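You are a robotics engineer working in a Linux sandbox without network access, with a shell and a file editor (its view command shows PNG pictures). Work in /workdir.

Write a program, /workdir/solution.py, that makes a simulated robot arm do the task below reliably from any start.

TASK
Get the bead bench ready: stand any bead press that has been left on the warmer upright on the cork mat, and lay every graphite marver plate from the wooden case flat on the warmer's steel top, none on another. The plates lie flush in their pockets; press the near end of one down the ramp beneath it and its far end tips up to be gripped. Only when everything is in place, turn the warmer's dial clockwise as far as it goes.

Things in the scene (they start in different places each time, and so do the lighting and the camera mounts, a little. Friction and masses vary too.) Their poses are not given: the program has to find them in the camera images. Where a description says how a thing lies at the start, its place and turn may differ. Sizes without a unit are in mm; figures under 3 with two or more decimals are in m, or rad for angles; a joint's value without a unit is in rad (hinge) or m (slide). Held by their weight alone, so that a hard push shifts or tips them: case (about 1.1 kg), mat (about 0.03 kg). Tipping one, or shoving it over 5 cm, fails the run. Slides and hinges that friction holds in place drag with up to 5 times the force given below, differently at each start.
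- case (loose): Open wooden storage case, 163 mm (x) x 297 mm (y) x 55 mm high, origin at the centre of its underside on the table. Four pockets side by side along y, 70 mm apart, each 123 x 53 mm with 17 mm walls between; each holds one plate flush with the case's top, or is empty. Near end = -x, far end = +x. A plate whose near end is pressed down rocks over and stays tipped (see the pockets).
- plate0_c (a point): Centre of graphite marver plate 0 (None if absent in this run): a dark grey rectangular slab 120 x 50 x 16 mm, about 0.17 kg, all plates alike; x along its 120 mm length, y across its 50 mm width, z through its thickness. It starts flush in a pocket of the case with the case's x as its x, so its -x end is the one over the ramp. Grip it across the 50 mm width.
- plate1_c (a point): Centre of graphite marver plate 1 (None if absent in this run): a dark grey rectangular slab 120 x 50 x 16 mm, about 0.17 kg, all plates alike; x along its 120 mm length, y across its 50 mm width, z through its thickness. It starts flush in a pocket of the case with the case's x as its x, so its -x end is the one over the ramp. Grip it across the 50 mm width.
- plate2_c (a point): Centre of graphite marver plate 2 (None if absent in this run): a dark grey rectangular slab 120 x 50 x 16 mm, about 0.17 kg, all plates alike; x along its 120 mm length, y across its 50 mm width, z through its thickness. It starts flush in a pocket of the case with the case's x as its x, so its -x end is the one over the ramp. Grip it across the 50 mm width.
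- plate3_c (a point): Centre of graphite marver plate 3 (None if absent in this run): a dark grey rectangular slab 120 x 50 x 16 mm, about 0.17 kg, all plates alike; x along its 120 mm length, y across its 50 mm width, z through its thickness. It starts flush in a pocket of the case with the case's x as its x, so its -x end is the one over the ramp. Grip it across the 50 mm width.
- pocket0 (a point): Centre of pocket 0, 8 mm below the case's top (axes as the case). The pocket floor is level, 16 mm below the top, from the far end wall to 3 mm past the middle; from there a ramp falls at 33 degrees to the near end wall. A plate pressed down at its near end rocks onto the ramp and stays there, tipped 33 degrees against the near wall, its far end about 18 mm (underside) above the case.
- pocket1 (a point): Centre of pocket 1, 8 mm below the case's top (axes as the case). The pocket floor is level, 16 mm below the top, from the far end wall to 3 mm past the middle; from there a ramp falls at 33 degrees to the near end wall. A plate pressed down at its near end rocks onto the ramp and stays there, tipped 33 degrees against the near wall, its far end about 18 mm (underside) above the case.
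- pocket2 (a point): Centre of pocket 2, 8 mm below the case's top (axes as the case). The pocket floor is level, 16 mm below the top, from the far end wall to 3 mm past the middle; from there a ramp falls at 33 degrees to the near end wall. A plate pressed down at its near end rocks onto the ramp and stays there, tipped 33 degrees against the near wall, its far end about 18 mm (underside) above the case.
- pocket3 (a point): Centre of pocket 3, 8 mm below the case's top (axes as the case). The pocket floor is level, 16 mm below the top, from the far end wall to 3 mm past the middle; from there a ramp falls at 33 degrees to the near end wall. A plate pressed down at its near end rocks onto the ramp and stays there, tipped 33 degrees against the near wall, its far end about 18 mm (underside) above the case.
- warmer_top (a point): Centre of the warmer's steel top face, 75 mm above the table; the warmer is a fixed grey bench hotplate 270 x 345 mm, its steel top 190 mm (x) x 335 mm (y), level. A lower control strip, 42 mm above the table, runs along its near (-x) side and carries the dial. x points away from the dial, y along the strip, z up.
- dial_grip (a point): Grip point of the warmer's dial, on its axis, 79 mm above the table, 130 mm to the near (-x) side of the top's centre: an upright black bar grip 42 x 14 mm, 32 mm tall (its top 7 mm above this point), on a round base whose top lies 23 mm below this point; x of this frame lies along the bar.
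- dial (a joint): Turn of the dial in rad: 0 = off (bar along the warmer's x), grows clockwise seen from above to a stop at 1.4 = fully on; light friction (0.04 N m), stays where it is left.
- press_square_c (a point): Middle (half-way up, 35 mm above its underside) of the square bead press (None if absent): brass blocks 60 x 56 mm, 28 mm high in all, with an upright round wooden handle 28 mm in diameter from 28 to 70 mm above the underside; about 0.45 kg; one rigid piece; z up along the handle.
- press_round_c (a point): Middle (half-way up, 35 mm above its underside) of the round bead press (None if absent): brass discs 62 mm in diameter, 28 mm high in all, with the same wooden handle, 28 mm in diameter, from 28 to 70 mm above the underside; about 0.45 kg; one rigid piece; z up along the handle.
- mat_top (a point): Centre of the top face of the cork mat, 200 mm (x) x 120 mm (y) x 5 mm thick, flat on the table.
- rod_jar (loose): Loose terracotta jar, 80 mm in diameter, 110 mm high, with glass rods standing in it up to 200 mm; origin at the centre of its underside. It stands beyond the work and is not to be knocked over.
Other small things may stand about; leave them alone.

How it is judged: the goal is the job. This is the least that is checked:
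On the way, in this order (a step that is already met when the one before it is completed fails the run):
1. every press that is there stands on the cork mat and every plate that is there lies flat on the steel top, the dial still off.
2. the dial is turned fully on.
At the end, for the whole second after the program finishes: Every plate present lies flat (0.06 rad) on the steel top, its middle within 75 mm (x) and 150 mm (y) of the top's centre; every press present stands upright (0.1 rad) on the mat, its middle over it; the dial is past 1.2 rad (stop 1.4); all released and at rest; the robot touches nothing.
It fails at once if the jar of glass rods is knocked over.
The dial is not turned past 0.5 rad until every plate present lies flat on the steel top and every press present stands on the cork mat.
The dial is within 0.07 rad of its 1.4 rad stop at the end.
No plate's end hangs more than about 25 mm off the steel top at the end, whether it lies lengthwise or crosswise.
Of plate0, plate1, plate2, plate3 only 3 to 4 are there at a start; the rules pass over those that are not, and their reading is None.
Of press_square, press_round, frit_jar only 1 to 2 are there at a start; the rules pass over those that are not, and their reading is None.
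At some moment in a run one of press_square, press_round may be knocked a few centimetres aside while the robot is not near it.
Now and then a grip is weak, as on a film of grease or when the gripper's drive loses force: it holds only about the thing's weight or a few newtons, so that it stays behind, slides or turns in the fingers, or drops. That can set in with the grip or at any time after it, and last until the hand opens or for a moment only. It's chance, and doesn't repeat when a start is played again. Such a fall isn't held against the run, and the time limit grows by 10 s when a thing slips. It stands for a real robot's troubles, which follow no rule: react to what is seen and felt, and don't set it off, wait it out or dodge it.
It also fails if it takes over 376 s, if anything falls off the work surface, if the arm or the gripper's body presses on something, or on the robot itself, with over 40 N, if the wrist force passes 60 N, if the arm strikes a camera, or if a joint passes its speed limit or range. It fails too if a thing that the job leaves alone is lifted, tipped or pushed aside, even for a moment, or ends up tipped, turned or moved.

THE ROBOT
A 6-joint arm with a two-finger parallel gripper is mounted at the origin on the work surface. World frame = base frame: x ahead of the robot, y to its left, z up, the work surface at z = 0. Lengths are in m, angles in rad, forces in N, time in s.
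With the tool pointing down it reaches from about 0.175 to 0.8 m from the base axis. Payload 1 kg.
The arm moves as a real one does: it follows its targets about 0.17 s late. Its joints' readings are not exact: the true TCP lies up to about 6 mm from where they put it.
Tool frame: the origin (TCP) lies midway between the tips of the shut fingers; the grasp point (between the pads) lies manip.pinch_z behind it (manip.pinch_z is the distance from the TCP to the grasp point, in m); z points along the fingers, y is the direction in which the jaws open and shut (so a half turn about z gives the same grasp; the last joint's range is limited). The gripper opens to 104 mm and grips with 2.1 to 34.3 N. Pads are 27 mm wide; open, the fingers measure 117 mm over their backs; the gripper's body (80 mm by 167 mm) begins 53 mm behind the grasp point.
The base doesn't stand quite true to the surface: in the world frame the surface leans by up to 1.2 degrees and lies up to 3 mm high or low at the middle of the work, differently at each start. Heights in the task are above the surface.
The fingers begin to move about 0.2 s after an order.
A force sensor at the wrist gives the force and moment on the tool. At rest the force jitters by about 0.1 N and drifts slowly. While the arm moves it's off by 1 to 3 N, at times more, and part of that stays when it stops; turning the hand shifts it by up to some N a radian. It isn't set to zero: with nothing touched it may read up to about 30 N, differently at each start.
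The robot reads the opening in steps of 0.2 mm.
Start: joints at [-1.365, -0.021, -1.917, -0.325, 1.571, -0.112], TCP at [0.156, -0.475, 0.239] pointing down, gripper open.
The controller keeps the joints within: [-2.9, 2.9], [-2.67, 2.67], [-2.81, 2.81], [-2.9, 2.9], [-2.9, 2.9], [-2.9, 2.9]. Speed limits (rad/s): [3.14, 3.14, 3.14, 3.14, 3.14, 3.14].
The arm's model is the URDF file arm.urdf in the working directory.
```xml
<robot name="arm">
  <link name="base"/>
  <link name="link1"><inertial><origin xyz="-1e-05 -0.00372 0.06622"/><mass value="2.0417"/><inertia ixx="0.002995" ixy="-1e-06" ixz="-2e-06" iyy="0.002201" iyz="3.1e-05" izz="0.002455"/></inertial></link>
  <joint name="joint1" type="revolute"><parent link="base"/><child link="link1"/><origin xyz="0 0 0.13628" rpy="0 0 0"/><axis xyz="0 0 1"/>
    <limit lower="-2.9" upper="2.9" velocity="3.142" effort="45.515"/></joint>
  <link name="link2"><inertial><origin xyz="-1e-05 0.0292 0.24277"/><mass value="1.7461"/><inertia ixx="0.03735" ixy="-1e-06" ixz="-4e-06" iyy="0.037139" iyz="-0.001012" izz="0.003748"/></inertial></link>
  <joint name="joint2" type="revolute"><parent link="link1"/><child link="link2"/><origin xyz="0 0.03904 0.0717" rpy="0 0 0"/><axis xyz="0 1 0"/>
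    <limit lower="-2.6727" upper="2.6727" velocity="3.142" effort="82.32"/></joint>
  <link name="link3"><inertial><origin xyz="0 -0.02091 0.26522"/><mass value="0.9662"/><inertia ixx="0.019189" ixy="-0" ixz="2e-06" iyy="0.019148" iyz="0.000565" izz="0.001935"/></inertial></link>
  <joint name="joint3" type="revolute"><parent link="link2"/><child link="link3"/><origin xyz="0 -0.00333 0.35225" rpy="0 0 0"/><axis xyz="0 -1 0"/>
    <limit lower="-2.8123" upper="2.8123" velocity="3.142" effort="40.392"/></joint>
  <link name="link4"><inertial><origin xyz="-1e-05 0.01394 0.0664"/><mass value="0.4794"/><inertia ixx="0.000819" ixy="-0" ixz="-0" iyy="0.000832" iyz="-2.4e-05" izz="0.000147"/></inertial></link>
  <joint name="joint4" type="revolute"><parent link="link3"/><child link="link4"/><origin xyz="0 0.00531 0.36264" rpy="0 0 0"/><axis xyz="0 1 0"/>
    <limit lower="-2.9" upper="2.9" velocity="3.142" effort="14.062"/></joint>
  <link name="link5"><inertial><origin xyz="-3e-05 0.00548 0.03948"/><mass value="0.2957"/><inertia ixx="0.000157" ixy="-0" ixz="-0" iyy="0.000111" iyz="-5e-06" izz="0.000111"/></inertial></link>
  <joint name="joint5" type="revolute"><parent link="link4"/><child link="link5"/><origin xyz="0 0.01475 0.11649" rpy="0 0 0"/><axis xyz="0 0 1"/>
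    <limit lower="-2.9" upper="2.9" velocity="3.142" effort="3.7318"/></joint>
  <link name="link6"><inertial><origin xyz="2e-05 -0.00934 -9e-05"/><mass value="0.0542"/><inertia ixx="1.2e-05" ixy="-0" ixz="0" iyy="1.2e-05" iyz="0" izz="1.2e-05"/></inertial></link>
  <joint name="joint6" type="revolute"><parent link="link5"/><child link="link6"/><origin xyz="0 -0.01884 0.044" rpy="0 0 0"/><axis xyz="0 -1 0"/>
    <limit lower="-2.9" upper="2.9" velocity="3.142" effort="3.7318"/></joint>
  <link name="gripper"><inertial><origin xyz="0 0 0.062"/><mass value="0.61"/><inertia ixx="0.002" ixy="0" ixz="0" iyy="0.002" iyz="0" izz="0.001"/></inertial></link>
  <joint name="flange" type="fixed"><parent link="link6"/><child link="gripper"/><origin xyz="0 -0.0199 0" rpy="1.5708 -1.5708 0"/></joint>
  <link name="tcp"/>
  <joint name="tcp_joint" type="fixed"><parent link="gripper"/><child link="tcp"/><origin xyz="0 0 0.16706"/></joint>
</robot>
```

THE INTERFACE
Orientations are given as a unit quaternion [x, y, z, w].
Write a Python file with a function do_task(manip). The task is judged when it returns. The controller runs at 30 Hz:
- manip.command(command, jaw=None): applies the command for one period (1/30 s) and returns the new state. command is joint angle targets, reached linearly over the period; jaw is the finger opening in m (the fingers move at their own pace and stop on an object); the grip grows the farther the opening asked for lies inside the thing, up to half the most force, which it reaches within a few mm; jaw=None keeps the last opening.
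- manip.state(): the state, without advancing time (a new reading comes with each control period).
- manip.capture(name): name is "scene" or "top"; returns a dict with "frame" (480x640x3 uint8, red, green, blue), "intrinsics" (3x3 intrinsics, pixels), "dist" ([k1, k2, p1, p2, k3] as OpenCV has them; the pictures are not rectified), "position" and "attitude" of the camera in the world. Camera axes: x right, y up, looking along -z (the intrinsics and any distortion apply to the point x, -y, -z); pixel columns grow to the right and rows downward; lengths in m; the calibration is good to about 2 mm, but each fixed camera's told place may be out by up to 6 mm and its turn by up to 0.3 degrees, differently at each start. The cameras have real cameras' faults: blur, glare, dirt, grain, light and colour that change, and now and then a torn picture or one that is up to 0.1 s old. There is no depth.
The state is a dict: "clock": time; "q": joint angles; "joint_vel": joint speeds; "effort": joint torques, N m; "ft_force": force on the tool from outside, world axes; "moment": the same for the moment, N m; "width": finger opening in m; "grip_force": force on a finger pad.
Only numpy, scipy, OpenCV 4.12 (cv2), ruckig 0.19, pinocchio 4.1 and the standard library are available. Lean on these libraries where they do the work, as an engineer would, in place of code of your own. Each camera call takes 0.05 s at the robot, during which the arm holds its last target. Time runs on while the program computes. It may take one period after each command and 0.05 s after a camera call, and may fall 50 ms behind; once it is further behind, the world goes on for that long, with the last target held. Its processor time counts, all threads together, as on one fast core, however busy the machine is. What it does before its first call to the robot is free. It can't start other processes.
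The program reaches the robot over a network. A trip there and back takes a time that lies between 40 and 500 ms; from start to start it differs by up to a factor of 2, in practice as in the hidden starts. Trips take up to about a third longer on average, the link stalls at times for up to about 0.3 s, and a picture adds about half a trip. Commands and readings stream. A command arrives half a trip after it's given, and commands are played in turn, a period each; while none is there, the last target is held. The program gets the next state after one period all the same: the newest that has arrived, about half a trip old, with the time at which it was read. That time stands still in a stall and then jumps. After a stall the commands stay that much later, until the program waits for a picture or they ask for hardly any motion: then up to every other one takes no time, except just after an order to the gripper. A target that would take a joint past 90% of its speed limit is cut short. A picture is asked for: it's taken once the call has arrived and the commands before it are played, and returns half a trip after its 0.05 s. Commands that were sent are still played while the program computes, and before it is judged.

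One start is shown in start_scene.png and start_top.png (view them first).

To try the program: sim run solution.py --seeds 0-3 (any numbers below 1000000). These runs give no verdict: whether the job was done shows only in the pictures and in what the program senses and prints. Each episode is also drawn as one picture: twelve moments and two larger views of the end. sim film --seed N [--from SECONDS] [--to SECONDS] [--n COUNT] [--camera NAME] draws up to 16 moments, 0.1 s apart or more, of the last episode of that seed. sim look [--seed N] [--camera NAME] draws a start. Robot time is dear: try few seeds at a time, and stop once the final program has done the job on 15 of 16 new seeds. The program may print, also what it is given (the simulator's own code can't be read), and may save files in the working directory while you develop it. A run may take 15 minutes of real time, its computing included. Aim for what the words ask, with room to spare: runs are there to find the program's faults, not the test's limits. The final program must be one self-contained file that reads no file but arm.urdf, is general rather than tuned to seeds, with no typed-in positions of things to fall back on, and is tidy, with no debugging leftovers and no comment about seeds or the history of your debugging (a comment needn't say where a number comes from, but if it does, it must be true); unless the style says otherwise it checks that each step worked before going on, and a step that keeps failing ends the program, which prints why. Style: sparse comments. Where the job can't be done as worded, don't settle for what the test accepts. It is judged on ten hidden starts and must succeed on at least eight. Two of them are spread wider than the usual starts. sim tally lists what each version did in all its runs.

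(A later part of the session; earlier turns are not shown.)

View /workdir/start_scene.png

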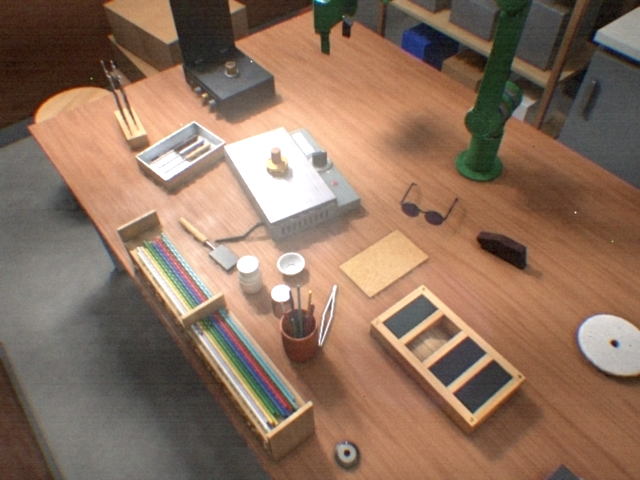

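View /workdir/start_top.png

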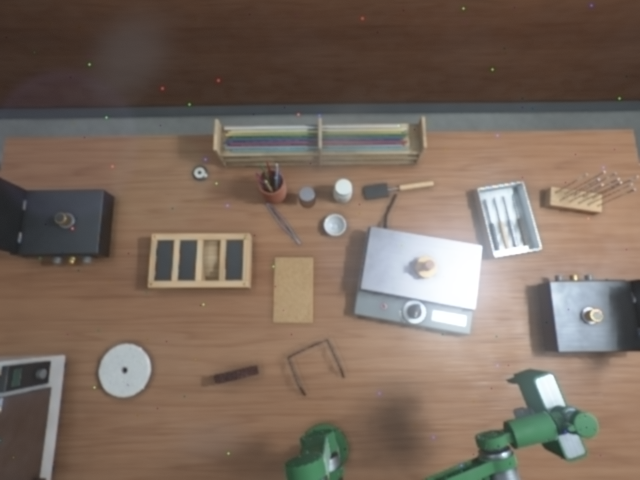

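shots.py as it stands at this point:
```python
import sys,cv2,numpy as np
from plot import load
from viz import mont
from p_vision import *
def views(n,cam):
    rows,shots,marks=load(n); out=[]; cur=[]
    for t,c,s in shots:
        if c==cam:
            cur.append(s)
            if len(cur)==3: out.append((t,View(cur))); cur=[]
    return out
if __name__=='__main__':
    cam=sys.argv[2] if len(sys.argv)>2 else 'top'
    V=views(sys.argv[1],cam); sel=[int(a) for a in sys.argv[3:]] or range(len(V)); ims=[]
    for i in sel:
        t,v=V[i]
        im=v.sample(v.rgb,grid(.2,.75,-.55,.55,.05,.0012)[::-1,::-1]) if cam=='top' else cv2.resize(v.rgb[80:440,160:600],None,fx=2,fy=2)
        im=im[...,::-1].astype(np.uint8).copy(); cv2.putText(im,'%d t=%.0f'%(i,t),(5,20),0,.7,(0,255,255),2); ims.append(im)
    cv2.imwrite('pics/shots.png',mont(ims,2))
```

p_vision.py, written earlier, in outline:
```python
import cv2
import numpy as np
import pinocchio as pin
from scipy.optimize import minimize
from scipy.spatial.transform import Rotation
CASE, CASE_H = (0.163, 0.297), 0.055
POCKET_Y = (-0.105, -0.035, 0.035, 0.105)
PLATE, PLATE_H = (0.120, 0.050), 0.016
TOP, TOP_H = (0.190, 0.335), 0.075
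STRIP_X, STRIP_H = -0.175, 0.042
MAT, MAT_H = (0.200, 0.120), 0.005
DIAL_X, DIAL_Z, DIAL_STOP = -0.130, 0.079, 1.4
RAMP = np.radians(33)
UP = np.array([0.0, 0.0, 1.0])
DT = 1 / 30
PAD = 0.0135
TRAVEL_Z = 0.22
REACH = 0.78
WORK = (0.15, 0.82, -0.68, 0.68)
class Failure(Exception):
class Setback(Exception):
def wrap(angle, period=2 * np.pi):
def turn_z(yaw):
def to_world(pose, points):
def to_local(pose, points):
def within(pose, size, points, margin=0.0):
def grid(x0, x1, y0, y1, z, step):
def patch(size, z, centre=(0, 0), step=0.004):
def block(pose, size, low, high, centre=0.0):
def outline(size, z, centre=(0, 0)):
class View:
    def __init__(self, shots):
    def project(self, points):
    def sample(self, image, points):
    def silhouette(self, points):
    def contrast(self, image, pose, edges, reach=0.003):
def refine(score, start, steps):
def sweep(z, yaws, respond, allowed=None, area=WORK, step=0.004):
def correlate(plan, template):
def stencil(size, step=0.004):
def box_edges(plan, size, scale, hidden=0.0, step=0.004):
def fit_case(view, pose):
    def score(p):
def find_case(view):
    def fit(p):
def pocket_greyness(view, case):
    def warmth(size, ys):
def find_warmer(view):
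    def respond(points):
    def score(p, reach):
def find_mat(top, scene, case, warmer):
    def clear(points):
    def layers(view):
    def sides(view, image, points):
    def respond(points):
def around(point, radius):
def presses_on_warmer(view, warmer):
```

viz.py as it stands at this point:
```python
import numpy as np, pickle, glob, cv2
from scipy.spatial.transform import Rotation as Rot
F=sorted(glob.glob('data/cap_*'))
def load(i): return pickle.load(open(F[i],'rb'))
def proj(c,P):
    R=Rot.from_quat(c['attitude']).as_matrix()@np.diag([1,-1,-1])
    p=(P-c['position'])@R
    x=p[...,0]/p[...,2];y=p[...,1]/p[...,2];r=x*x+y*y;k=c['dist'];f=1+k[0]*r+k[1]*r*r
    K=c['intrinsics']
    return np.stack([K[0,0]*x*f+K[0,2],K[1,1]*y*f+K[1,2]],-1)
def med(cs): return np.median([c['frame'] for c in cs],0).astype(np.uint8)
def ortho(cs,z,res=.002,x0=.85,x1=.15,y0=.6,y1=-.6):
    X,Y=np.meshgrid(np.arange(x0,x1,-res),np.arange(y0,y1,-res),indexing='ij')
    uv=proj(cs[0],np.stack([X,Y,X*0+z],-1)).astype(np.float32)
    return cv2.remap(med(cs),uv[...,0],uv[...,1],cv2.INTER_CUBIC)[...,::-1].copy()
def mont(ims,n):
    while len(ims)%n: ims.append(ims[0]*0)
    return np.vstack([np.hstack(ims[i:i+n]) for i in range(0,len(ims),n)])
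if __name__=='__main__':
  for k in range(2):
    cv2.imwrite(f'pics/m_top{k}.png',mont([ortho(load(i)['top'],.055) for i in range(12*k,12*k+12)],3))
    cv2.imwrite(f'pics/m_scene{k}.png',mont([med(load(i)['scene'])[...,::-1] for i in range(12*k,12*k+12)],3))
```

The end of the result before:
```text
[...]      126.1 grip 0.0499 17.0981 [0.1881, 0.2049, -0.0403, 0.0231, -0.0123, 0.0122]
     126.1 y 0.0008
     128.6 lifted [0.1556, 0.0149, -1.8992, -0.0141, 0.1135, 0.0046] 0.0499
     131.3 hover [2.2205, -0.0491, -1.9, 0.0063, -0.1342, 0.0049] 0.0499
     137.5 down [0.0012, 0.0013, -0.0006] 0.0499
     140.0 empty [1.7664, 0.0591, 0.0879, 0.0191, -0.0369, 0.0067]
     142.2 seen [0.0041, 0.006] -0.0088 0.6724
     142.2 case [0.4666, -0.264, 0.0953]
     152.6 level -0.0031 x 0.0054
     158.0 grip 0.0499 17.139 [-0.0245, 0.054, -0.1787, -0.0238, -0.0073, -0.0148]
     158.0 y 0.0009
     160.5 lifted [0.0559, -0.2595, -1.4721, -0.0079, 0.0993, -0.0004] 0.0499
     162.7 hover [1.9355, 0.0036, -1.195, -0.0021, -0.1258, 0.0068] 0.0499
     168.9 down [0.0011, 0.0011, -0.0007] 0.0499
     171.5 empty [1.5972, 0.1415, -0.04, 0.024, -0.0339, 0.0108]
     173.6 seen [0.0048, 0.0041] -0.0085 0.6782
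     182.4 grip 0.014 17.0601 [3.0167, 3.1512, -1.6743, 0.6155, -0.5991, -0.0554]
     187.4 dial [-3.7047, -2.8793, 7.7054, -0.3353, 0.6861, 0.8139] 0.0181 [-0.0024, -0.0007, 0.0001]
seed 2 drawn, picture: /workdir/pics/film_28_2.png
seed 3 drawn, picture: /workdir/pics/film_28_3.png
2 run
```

```bash
cd /workdir; python plot.py 9992423321 174 190; cp pics/plot.png pics/plot2.png; python plot.py 9992423321 42 78; python shots.py 9992423321
```

View /workdir/pics/film_28_3.png

View /workdir/pics/plot.png

View /workdir/pics/plot2.png

View /workdir/pics/shots.png

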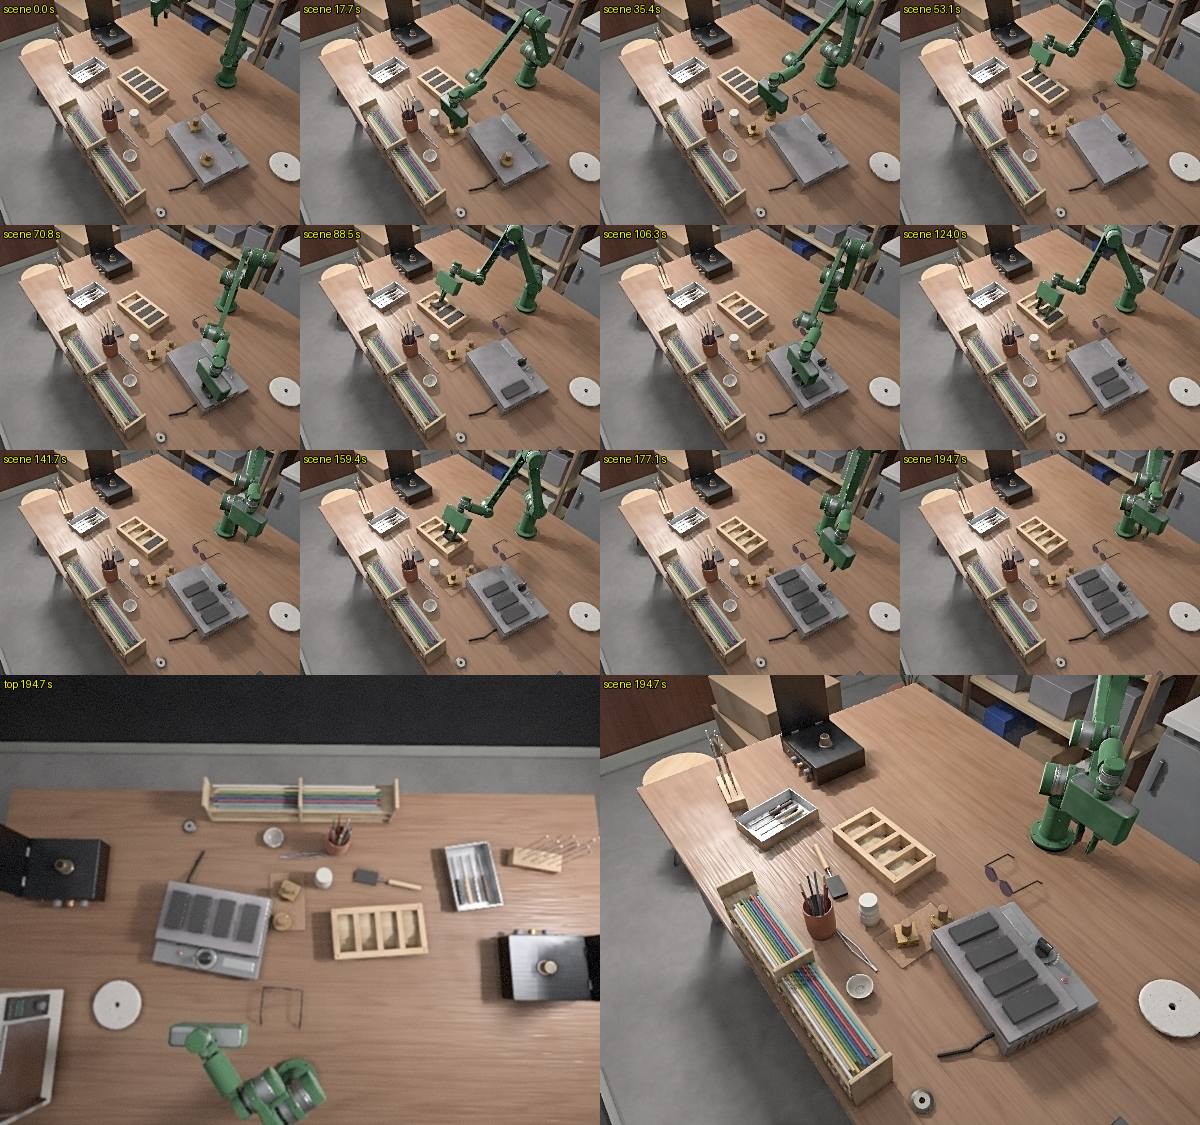

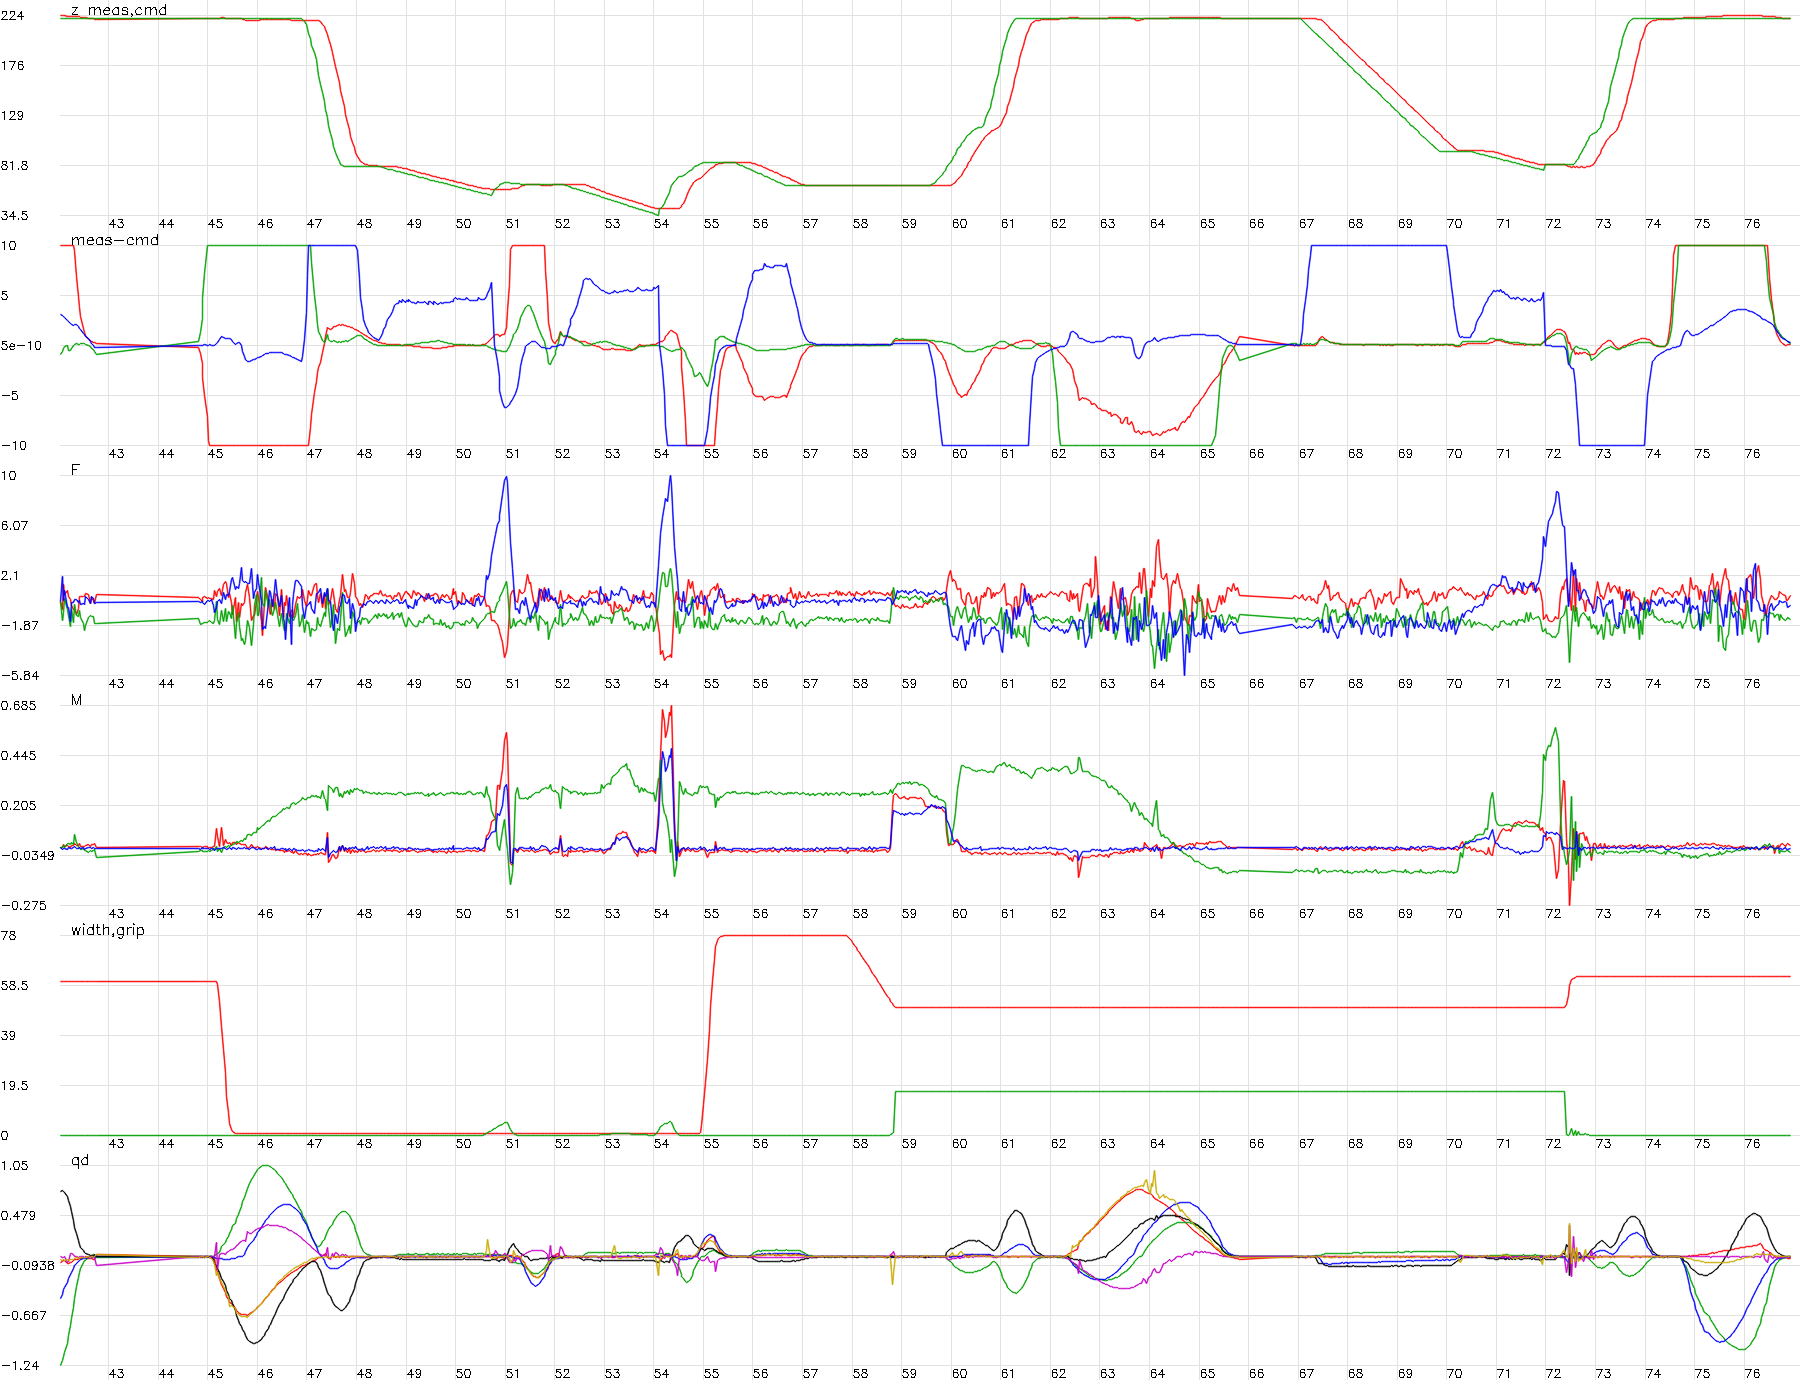

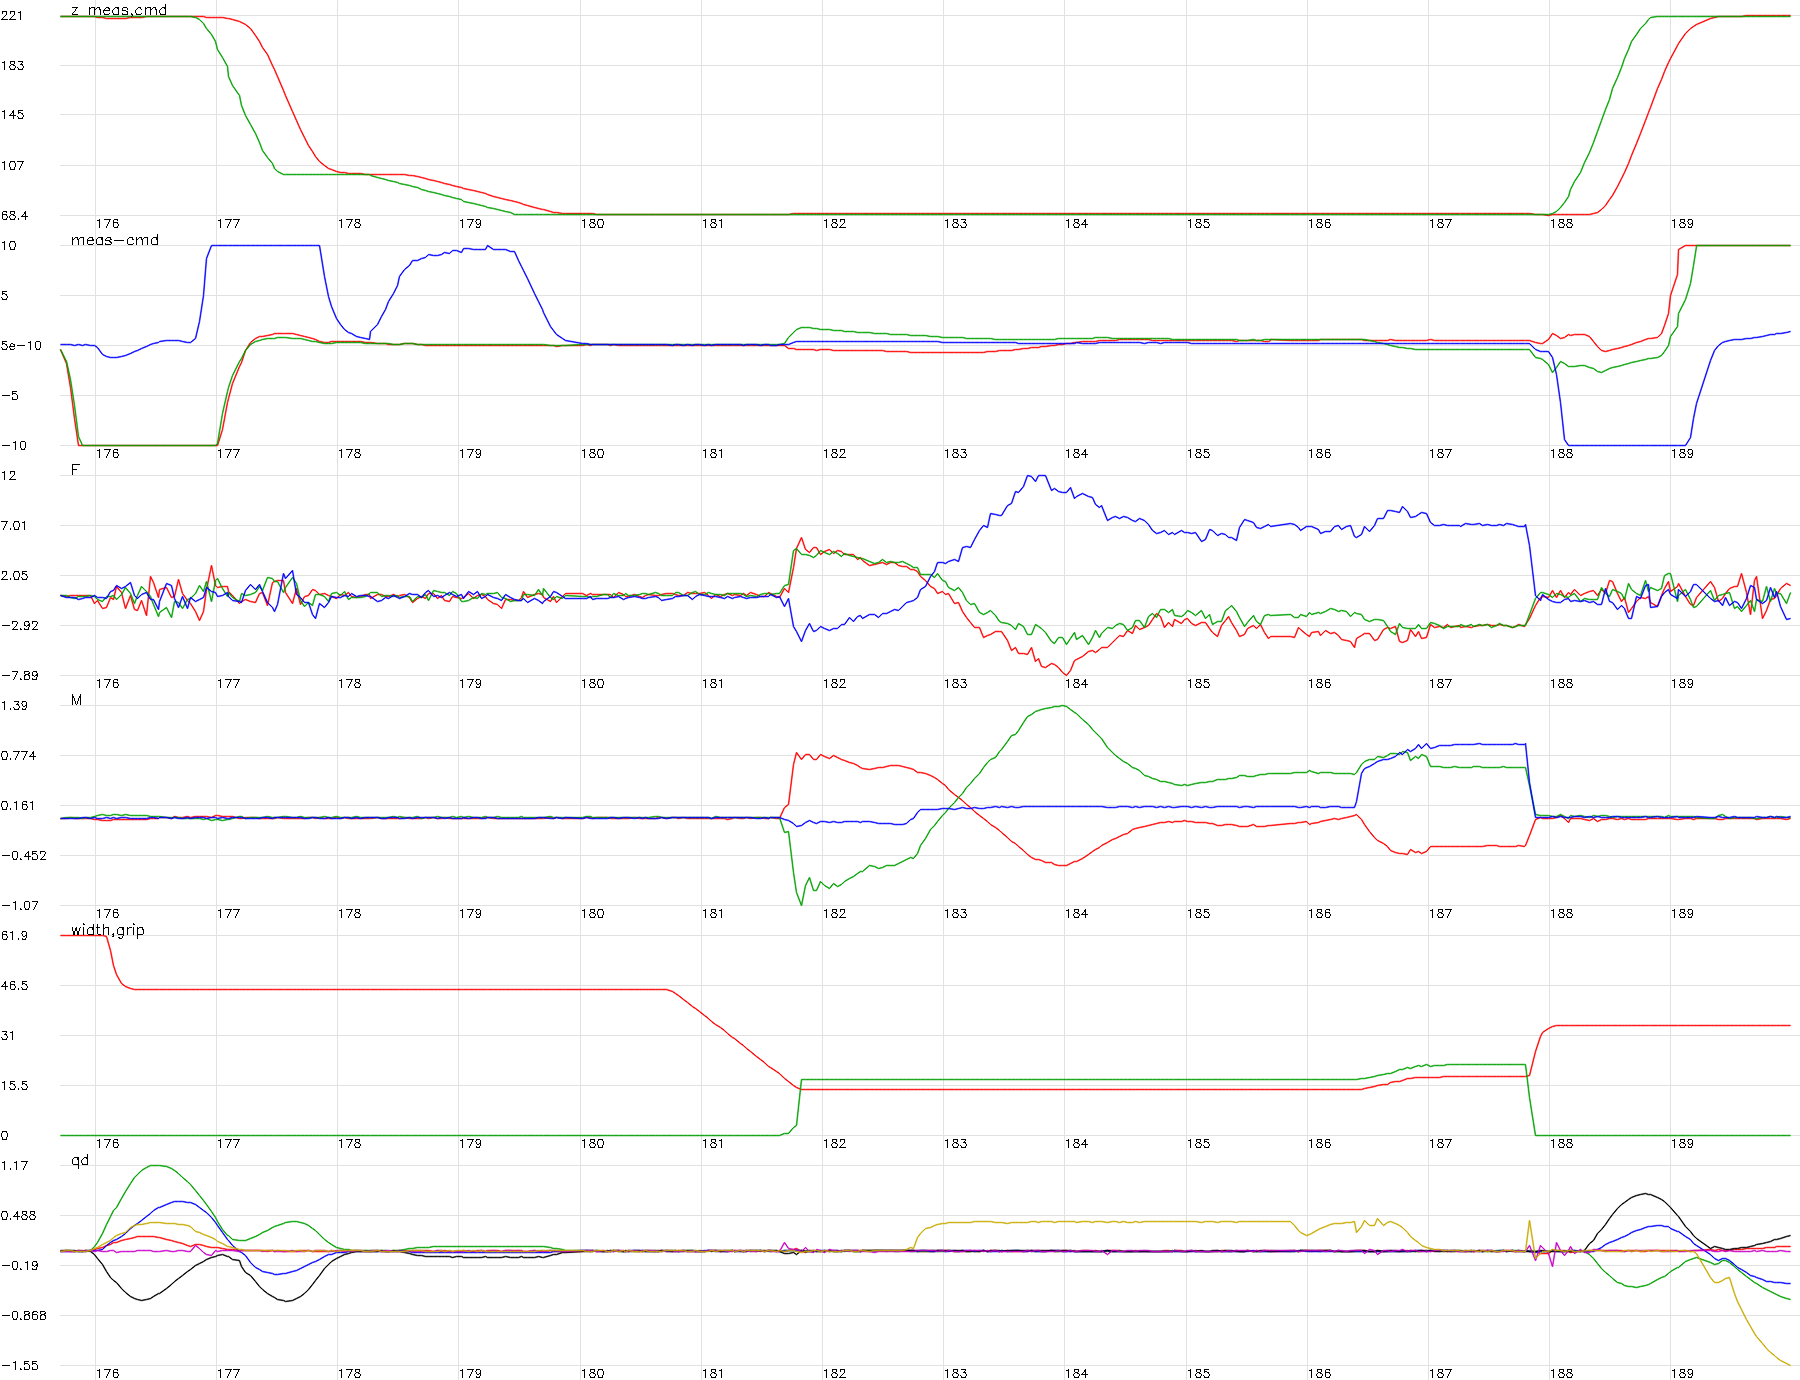

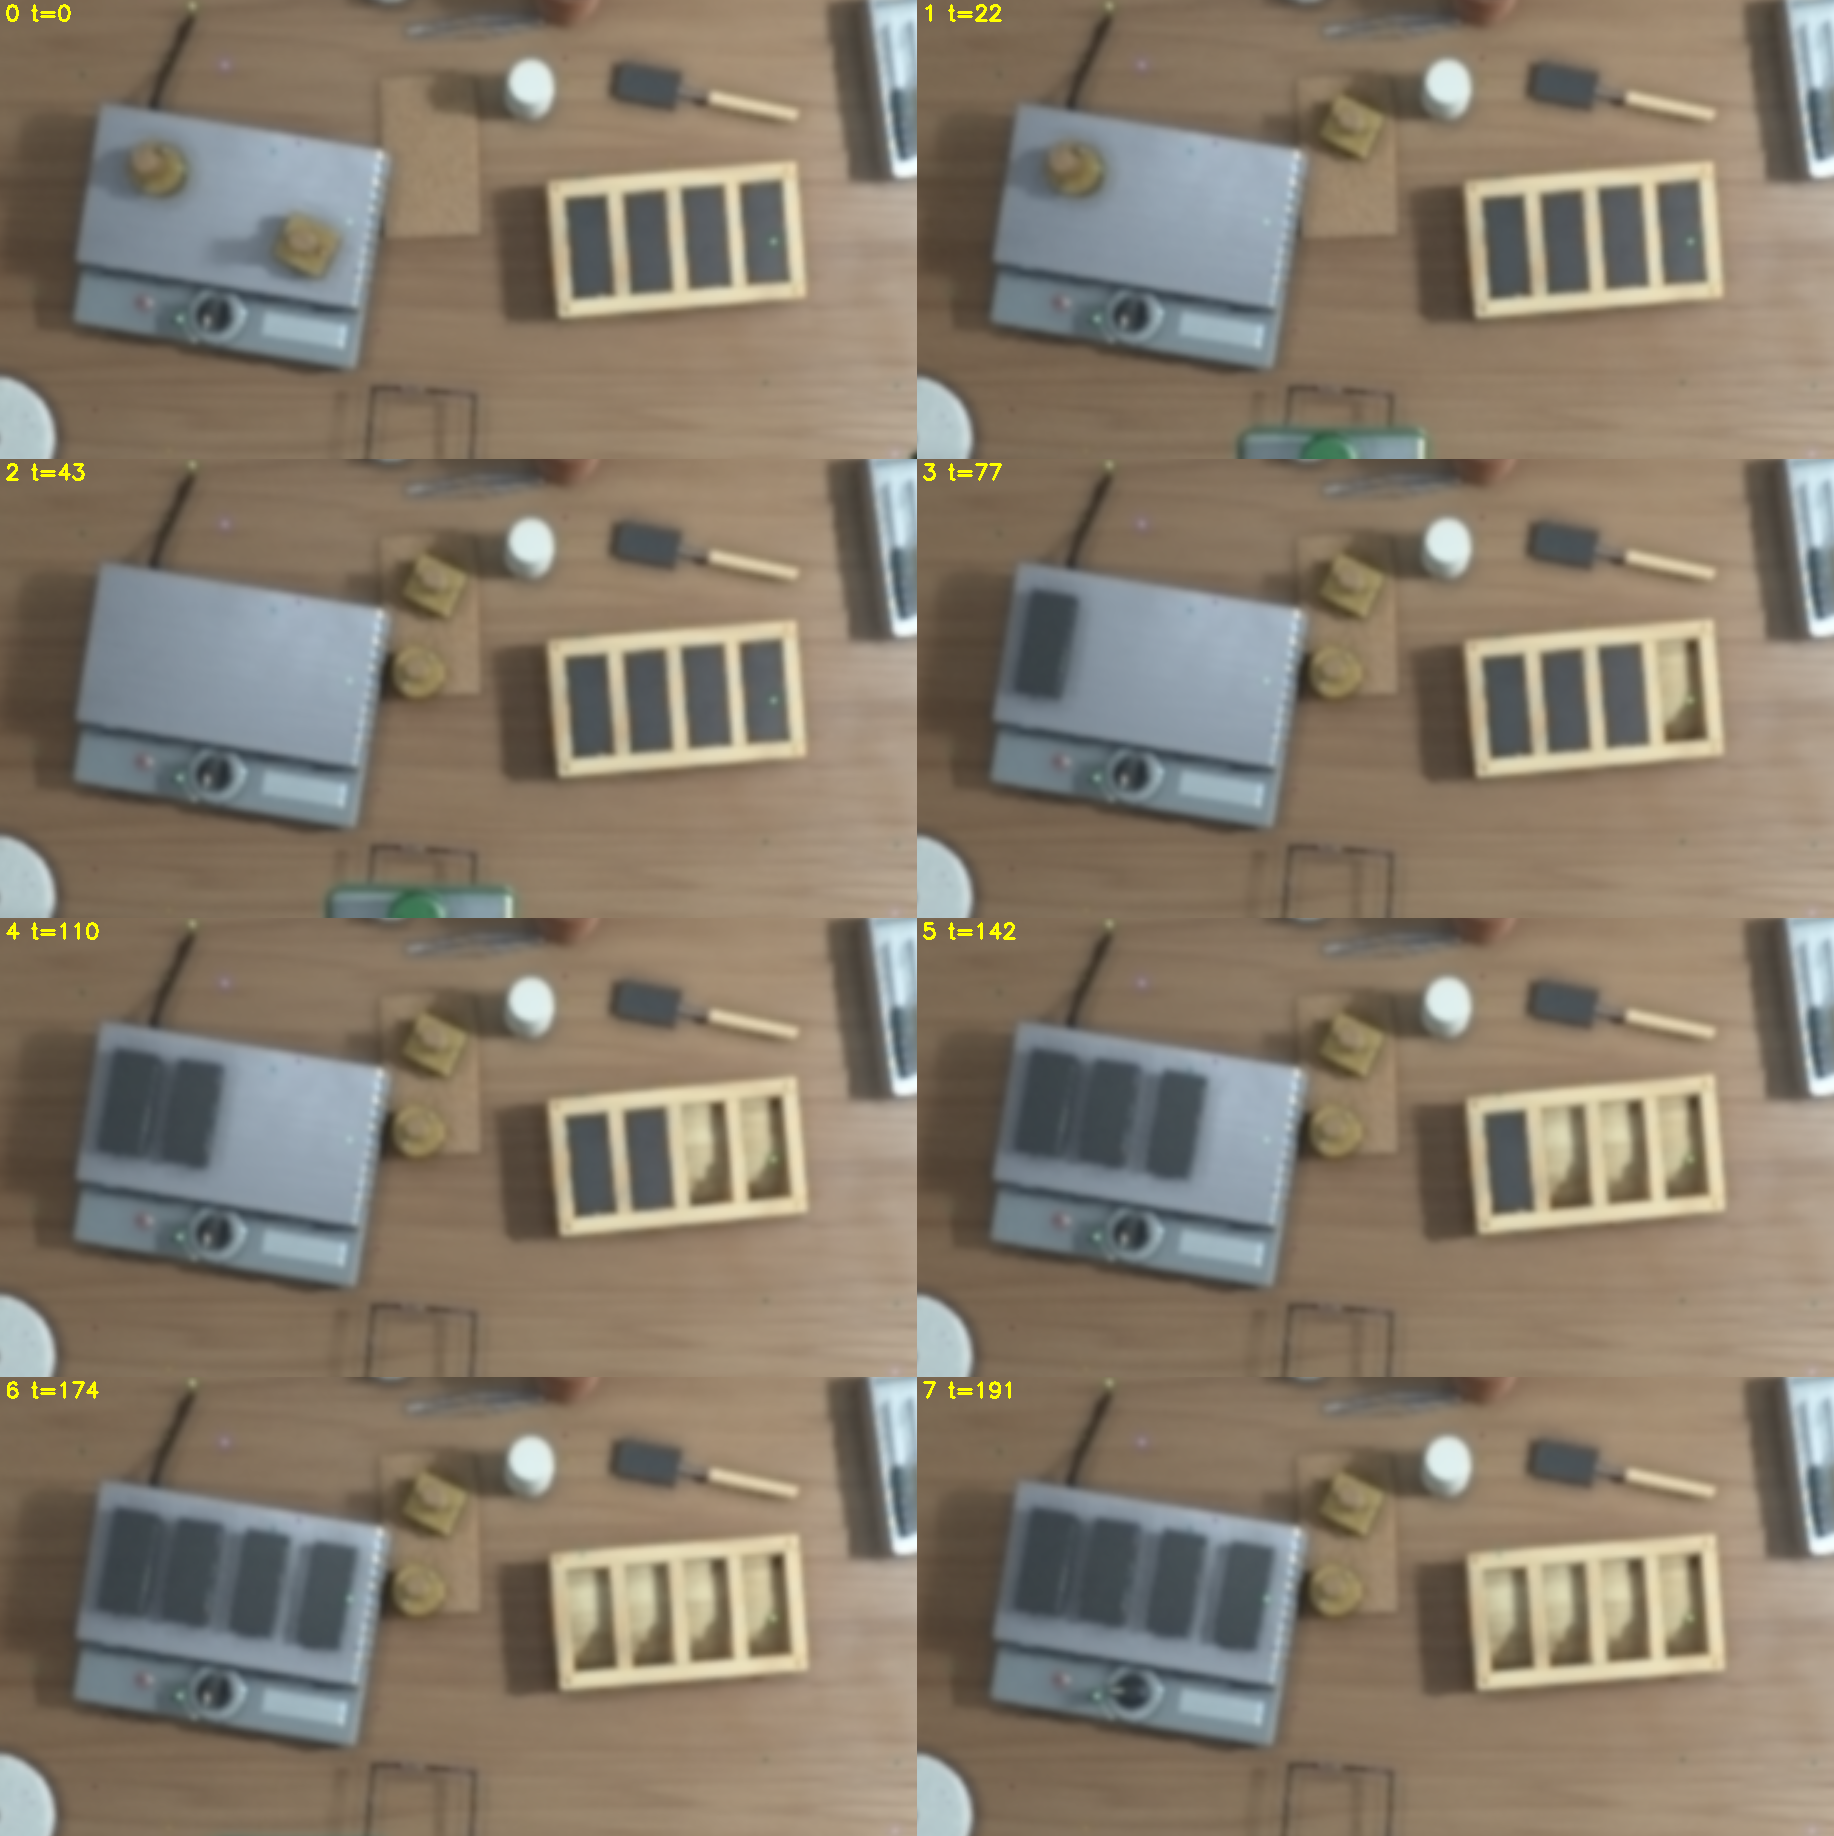

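```bash
cd /workdir; cat > t2.py <<'E'
import p_vision
from p_vision import *
from viz import load,mont
from shots import views
p_vision.dbg=lambda *a:print(a[1].round(3),round(a[2],2),end=' | ')
import pickle
W={}
for i in range(24):
    v=View(load(i)['top'][:3]);w=find_warmer(v);print(i,end=' ');presses_on_warmer(v,w);print()
rows=[]
for n,k,(x,y) in[('9992356679',2,(.49,-.04)),('9992423321',2,(.57,.03))]:
  ims=[]
  for cam in('top','scene'):
    V=views(n,cam);v=V[k][1];r=V[0][1];P=grid(x-.15,x+.15,y-.11,y+.11,.03,.001)[::-1,::-1]
    ims.append(v.sample(v.rgb,P)[...,::-1].astype(np.uint8))
    for im,g in((v.light-r.light,300),(v.warm-r.warm,400),(v.yellow-r.yellow,500)):
        a=v.sample(im,P); ims.append(cv2.cvtColor(np.clip(128+(a-np.median(a))*g,0,255).astype(np.uint8),8))
  rows.append(np.hstack([a[:300,:220] for a in ims]))
ims=[]
for i,(x,y) in[(23,(.54,-.35)),(12,(.55,-.27)),(20,(.5,-.4)),(7,(.56,.29))]:
    v=View(load(i)['top'][:3]);P=grid(x-.15,x+.15,y-.11,y+.11,.1,.001)[::-1,::-1]
    ims.append(v.sample(v.rgb,P)[...,::-1].astype(np.uint8)); a=v.sample(v.warm+v.yellow,P); ims.append(cv2.cvtColor(np.clip(60+(a-np.median(a))*300,0,255).astype(np.uint8),8))
rows.append(np.hstack([a[:300,:220] for a in ims]))
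cv2.imwrite('pics/z3.png',np.vstack(rows))
E
python t2.py; python plot.py 9992356679 110 133
```

View /workdir/pics/z3.png

```text
0 [0.475 0.219] 1.0 | 
1 [ 0.506 -0.258] 1.0 | 
2 [ 0.506 -0.22 ] 1.0 | [ 0.539 -0.322] 1.0 | 
3 [0.486 0.319] 1.0 | 
4 [0.506 0.369] 1.0 | 
5 [0.45  0.174] 1.0 | [0.538 0.345] 1.0 | 
6 [0.51  0.268] 1.0 | [0.597 0.341] 1.0 | 
7 [0.557 0.279] 1.0 | 
8 [0.482 0.178] 1.0 | 
9 [ 0.501 -0.308] 1.0 | 
10 [ 0.488 -0.315] 1.0 | [ 0.538 -0.416] 0.52 | 
11 
12 [ 0.548 -0.279] 1.0 | 
13 [0.534 0.333] 1.0 | 
14 [0.473 0.283] 1.0 | 
15 [0.479 0.366] 1.0 | 
16 [ 0.489 -0.263] 1.0 | 
17 [0.568 0.245] 1.0 | 
18 
19 [0.535 0.247] 1.0 | 
20 [ 0.497 -0.409] 1.0 | 
21 [ 0.525 -0.165] 1.0 | 
22 [ 0.533 -0.25 ] 1.0 | 
23 [ 0.45 -0.24] 1.0 | [ 0.531 -0.368] 0.61 |
```

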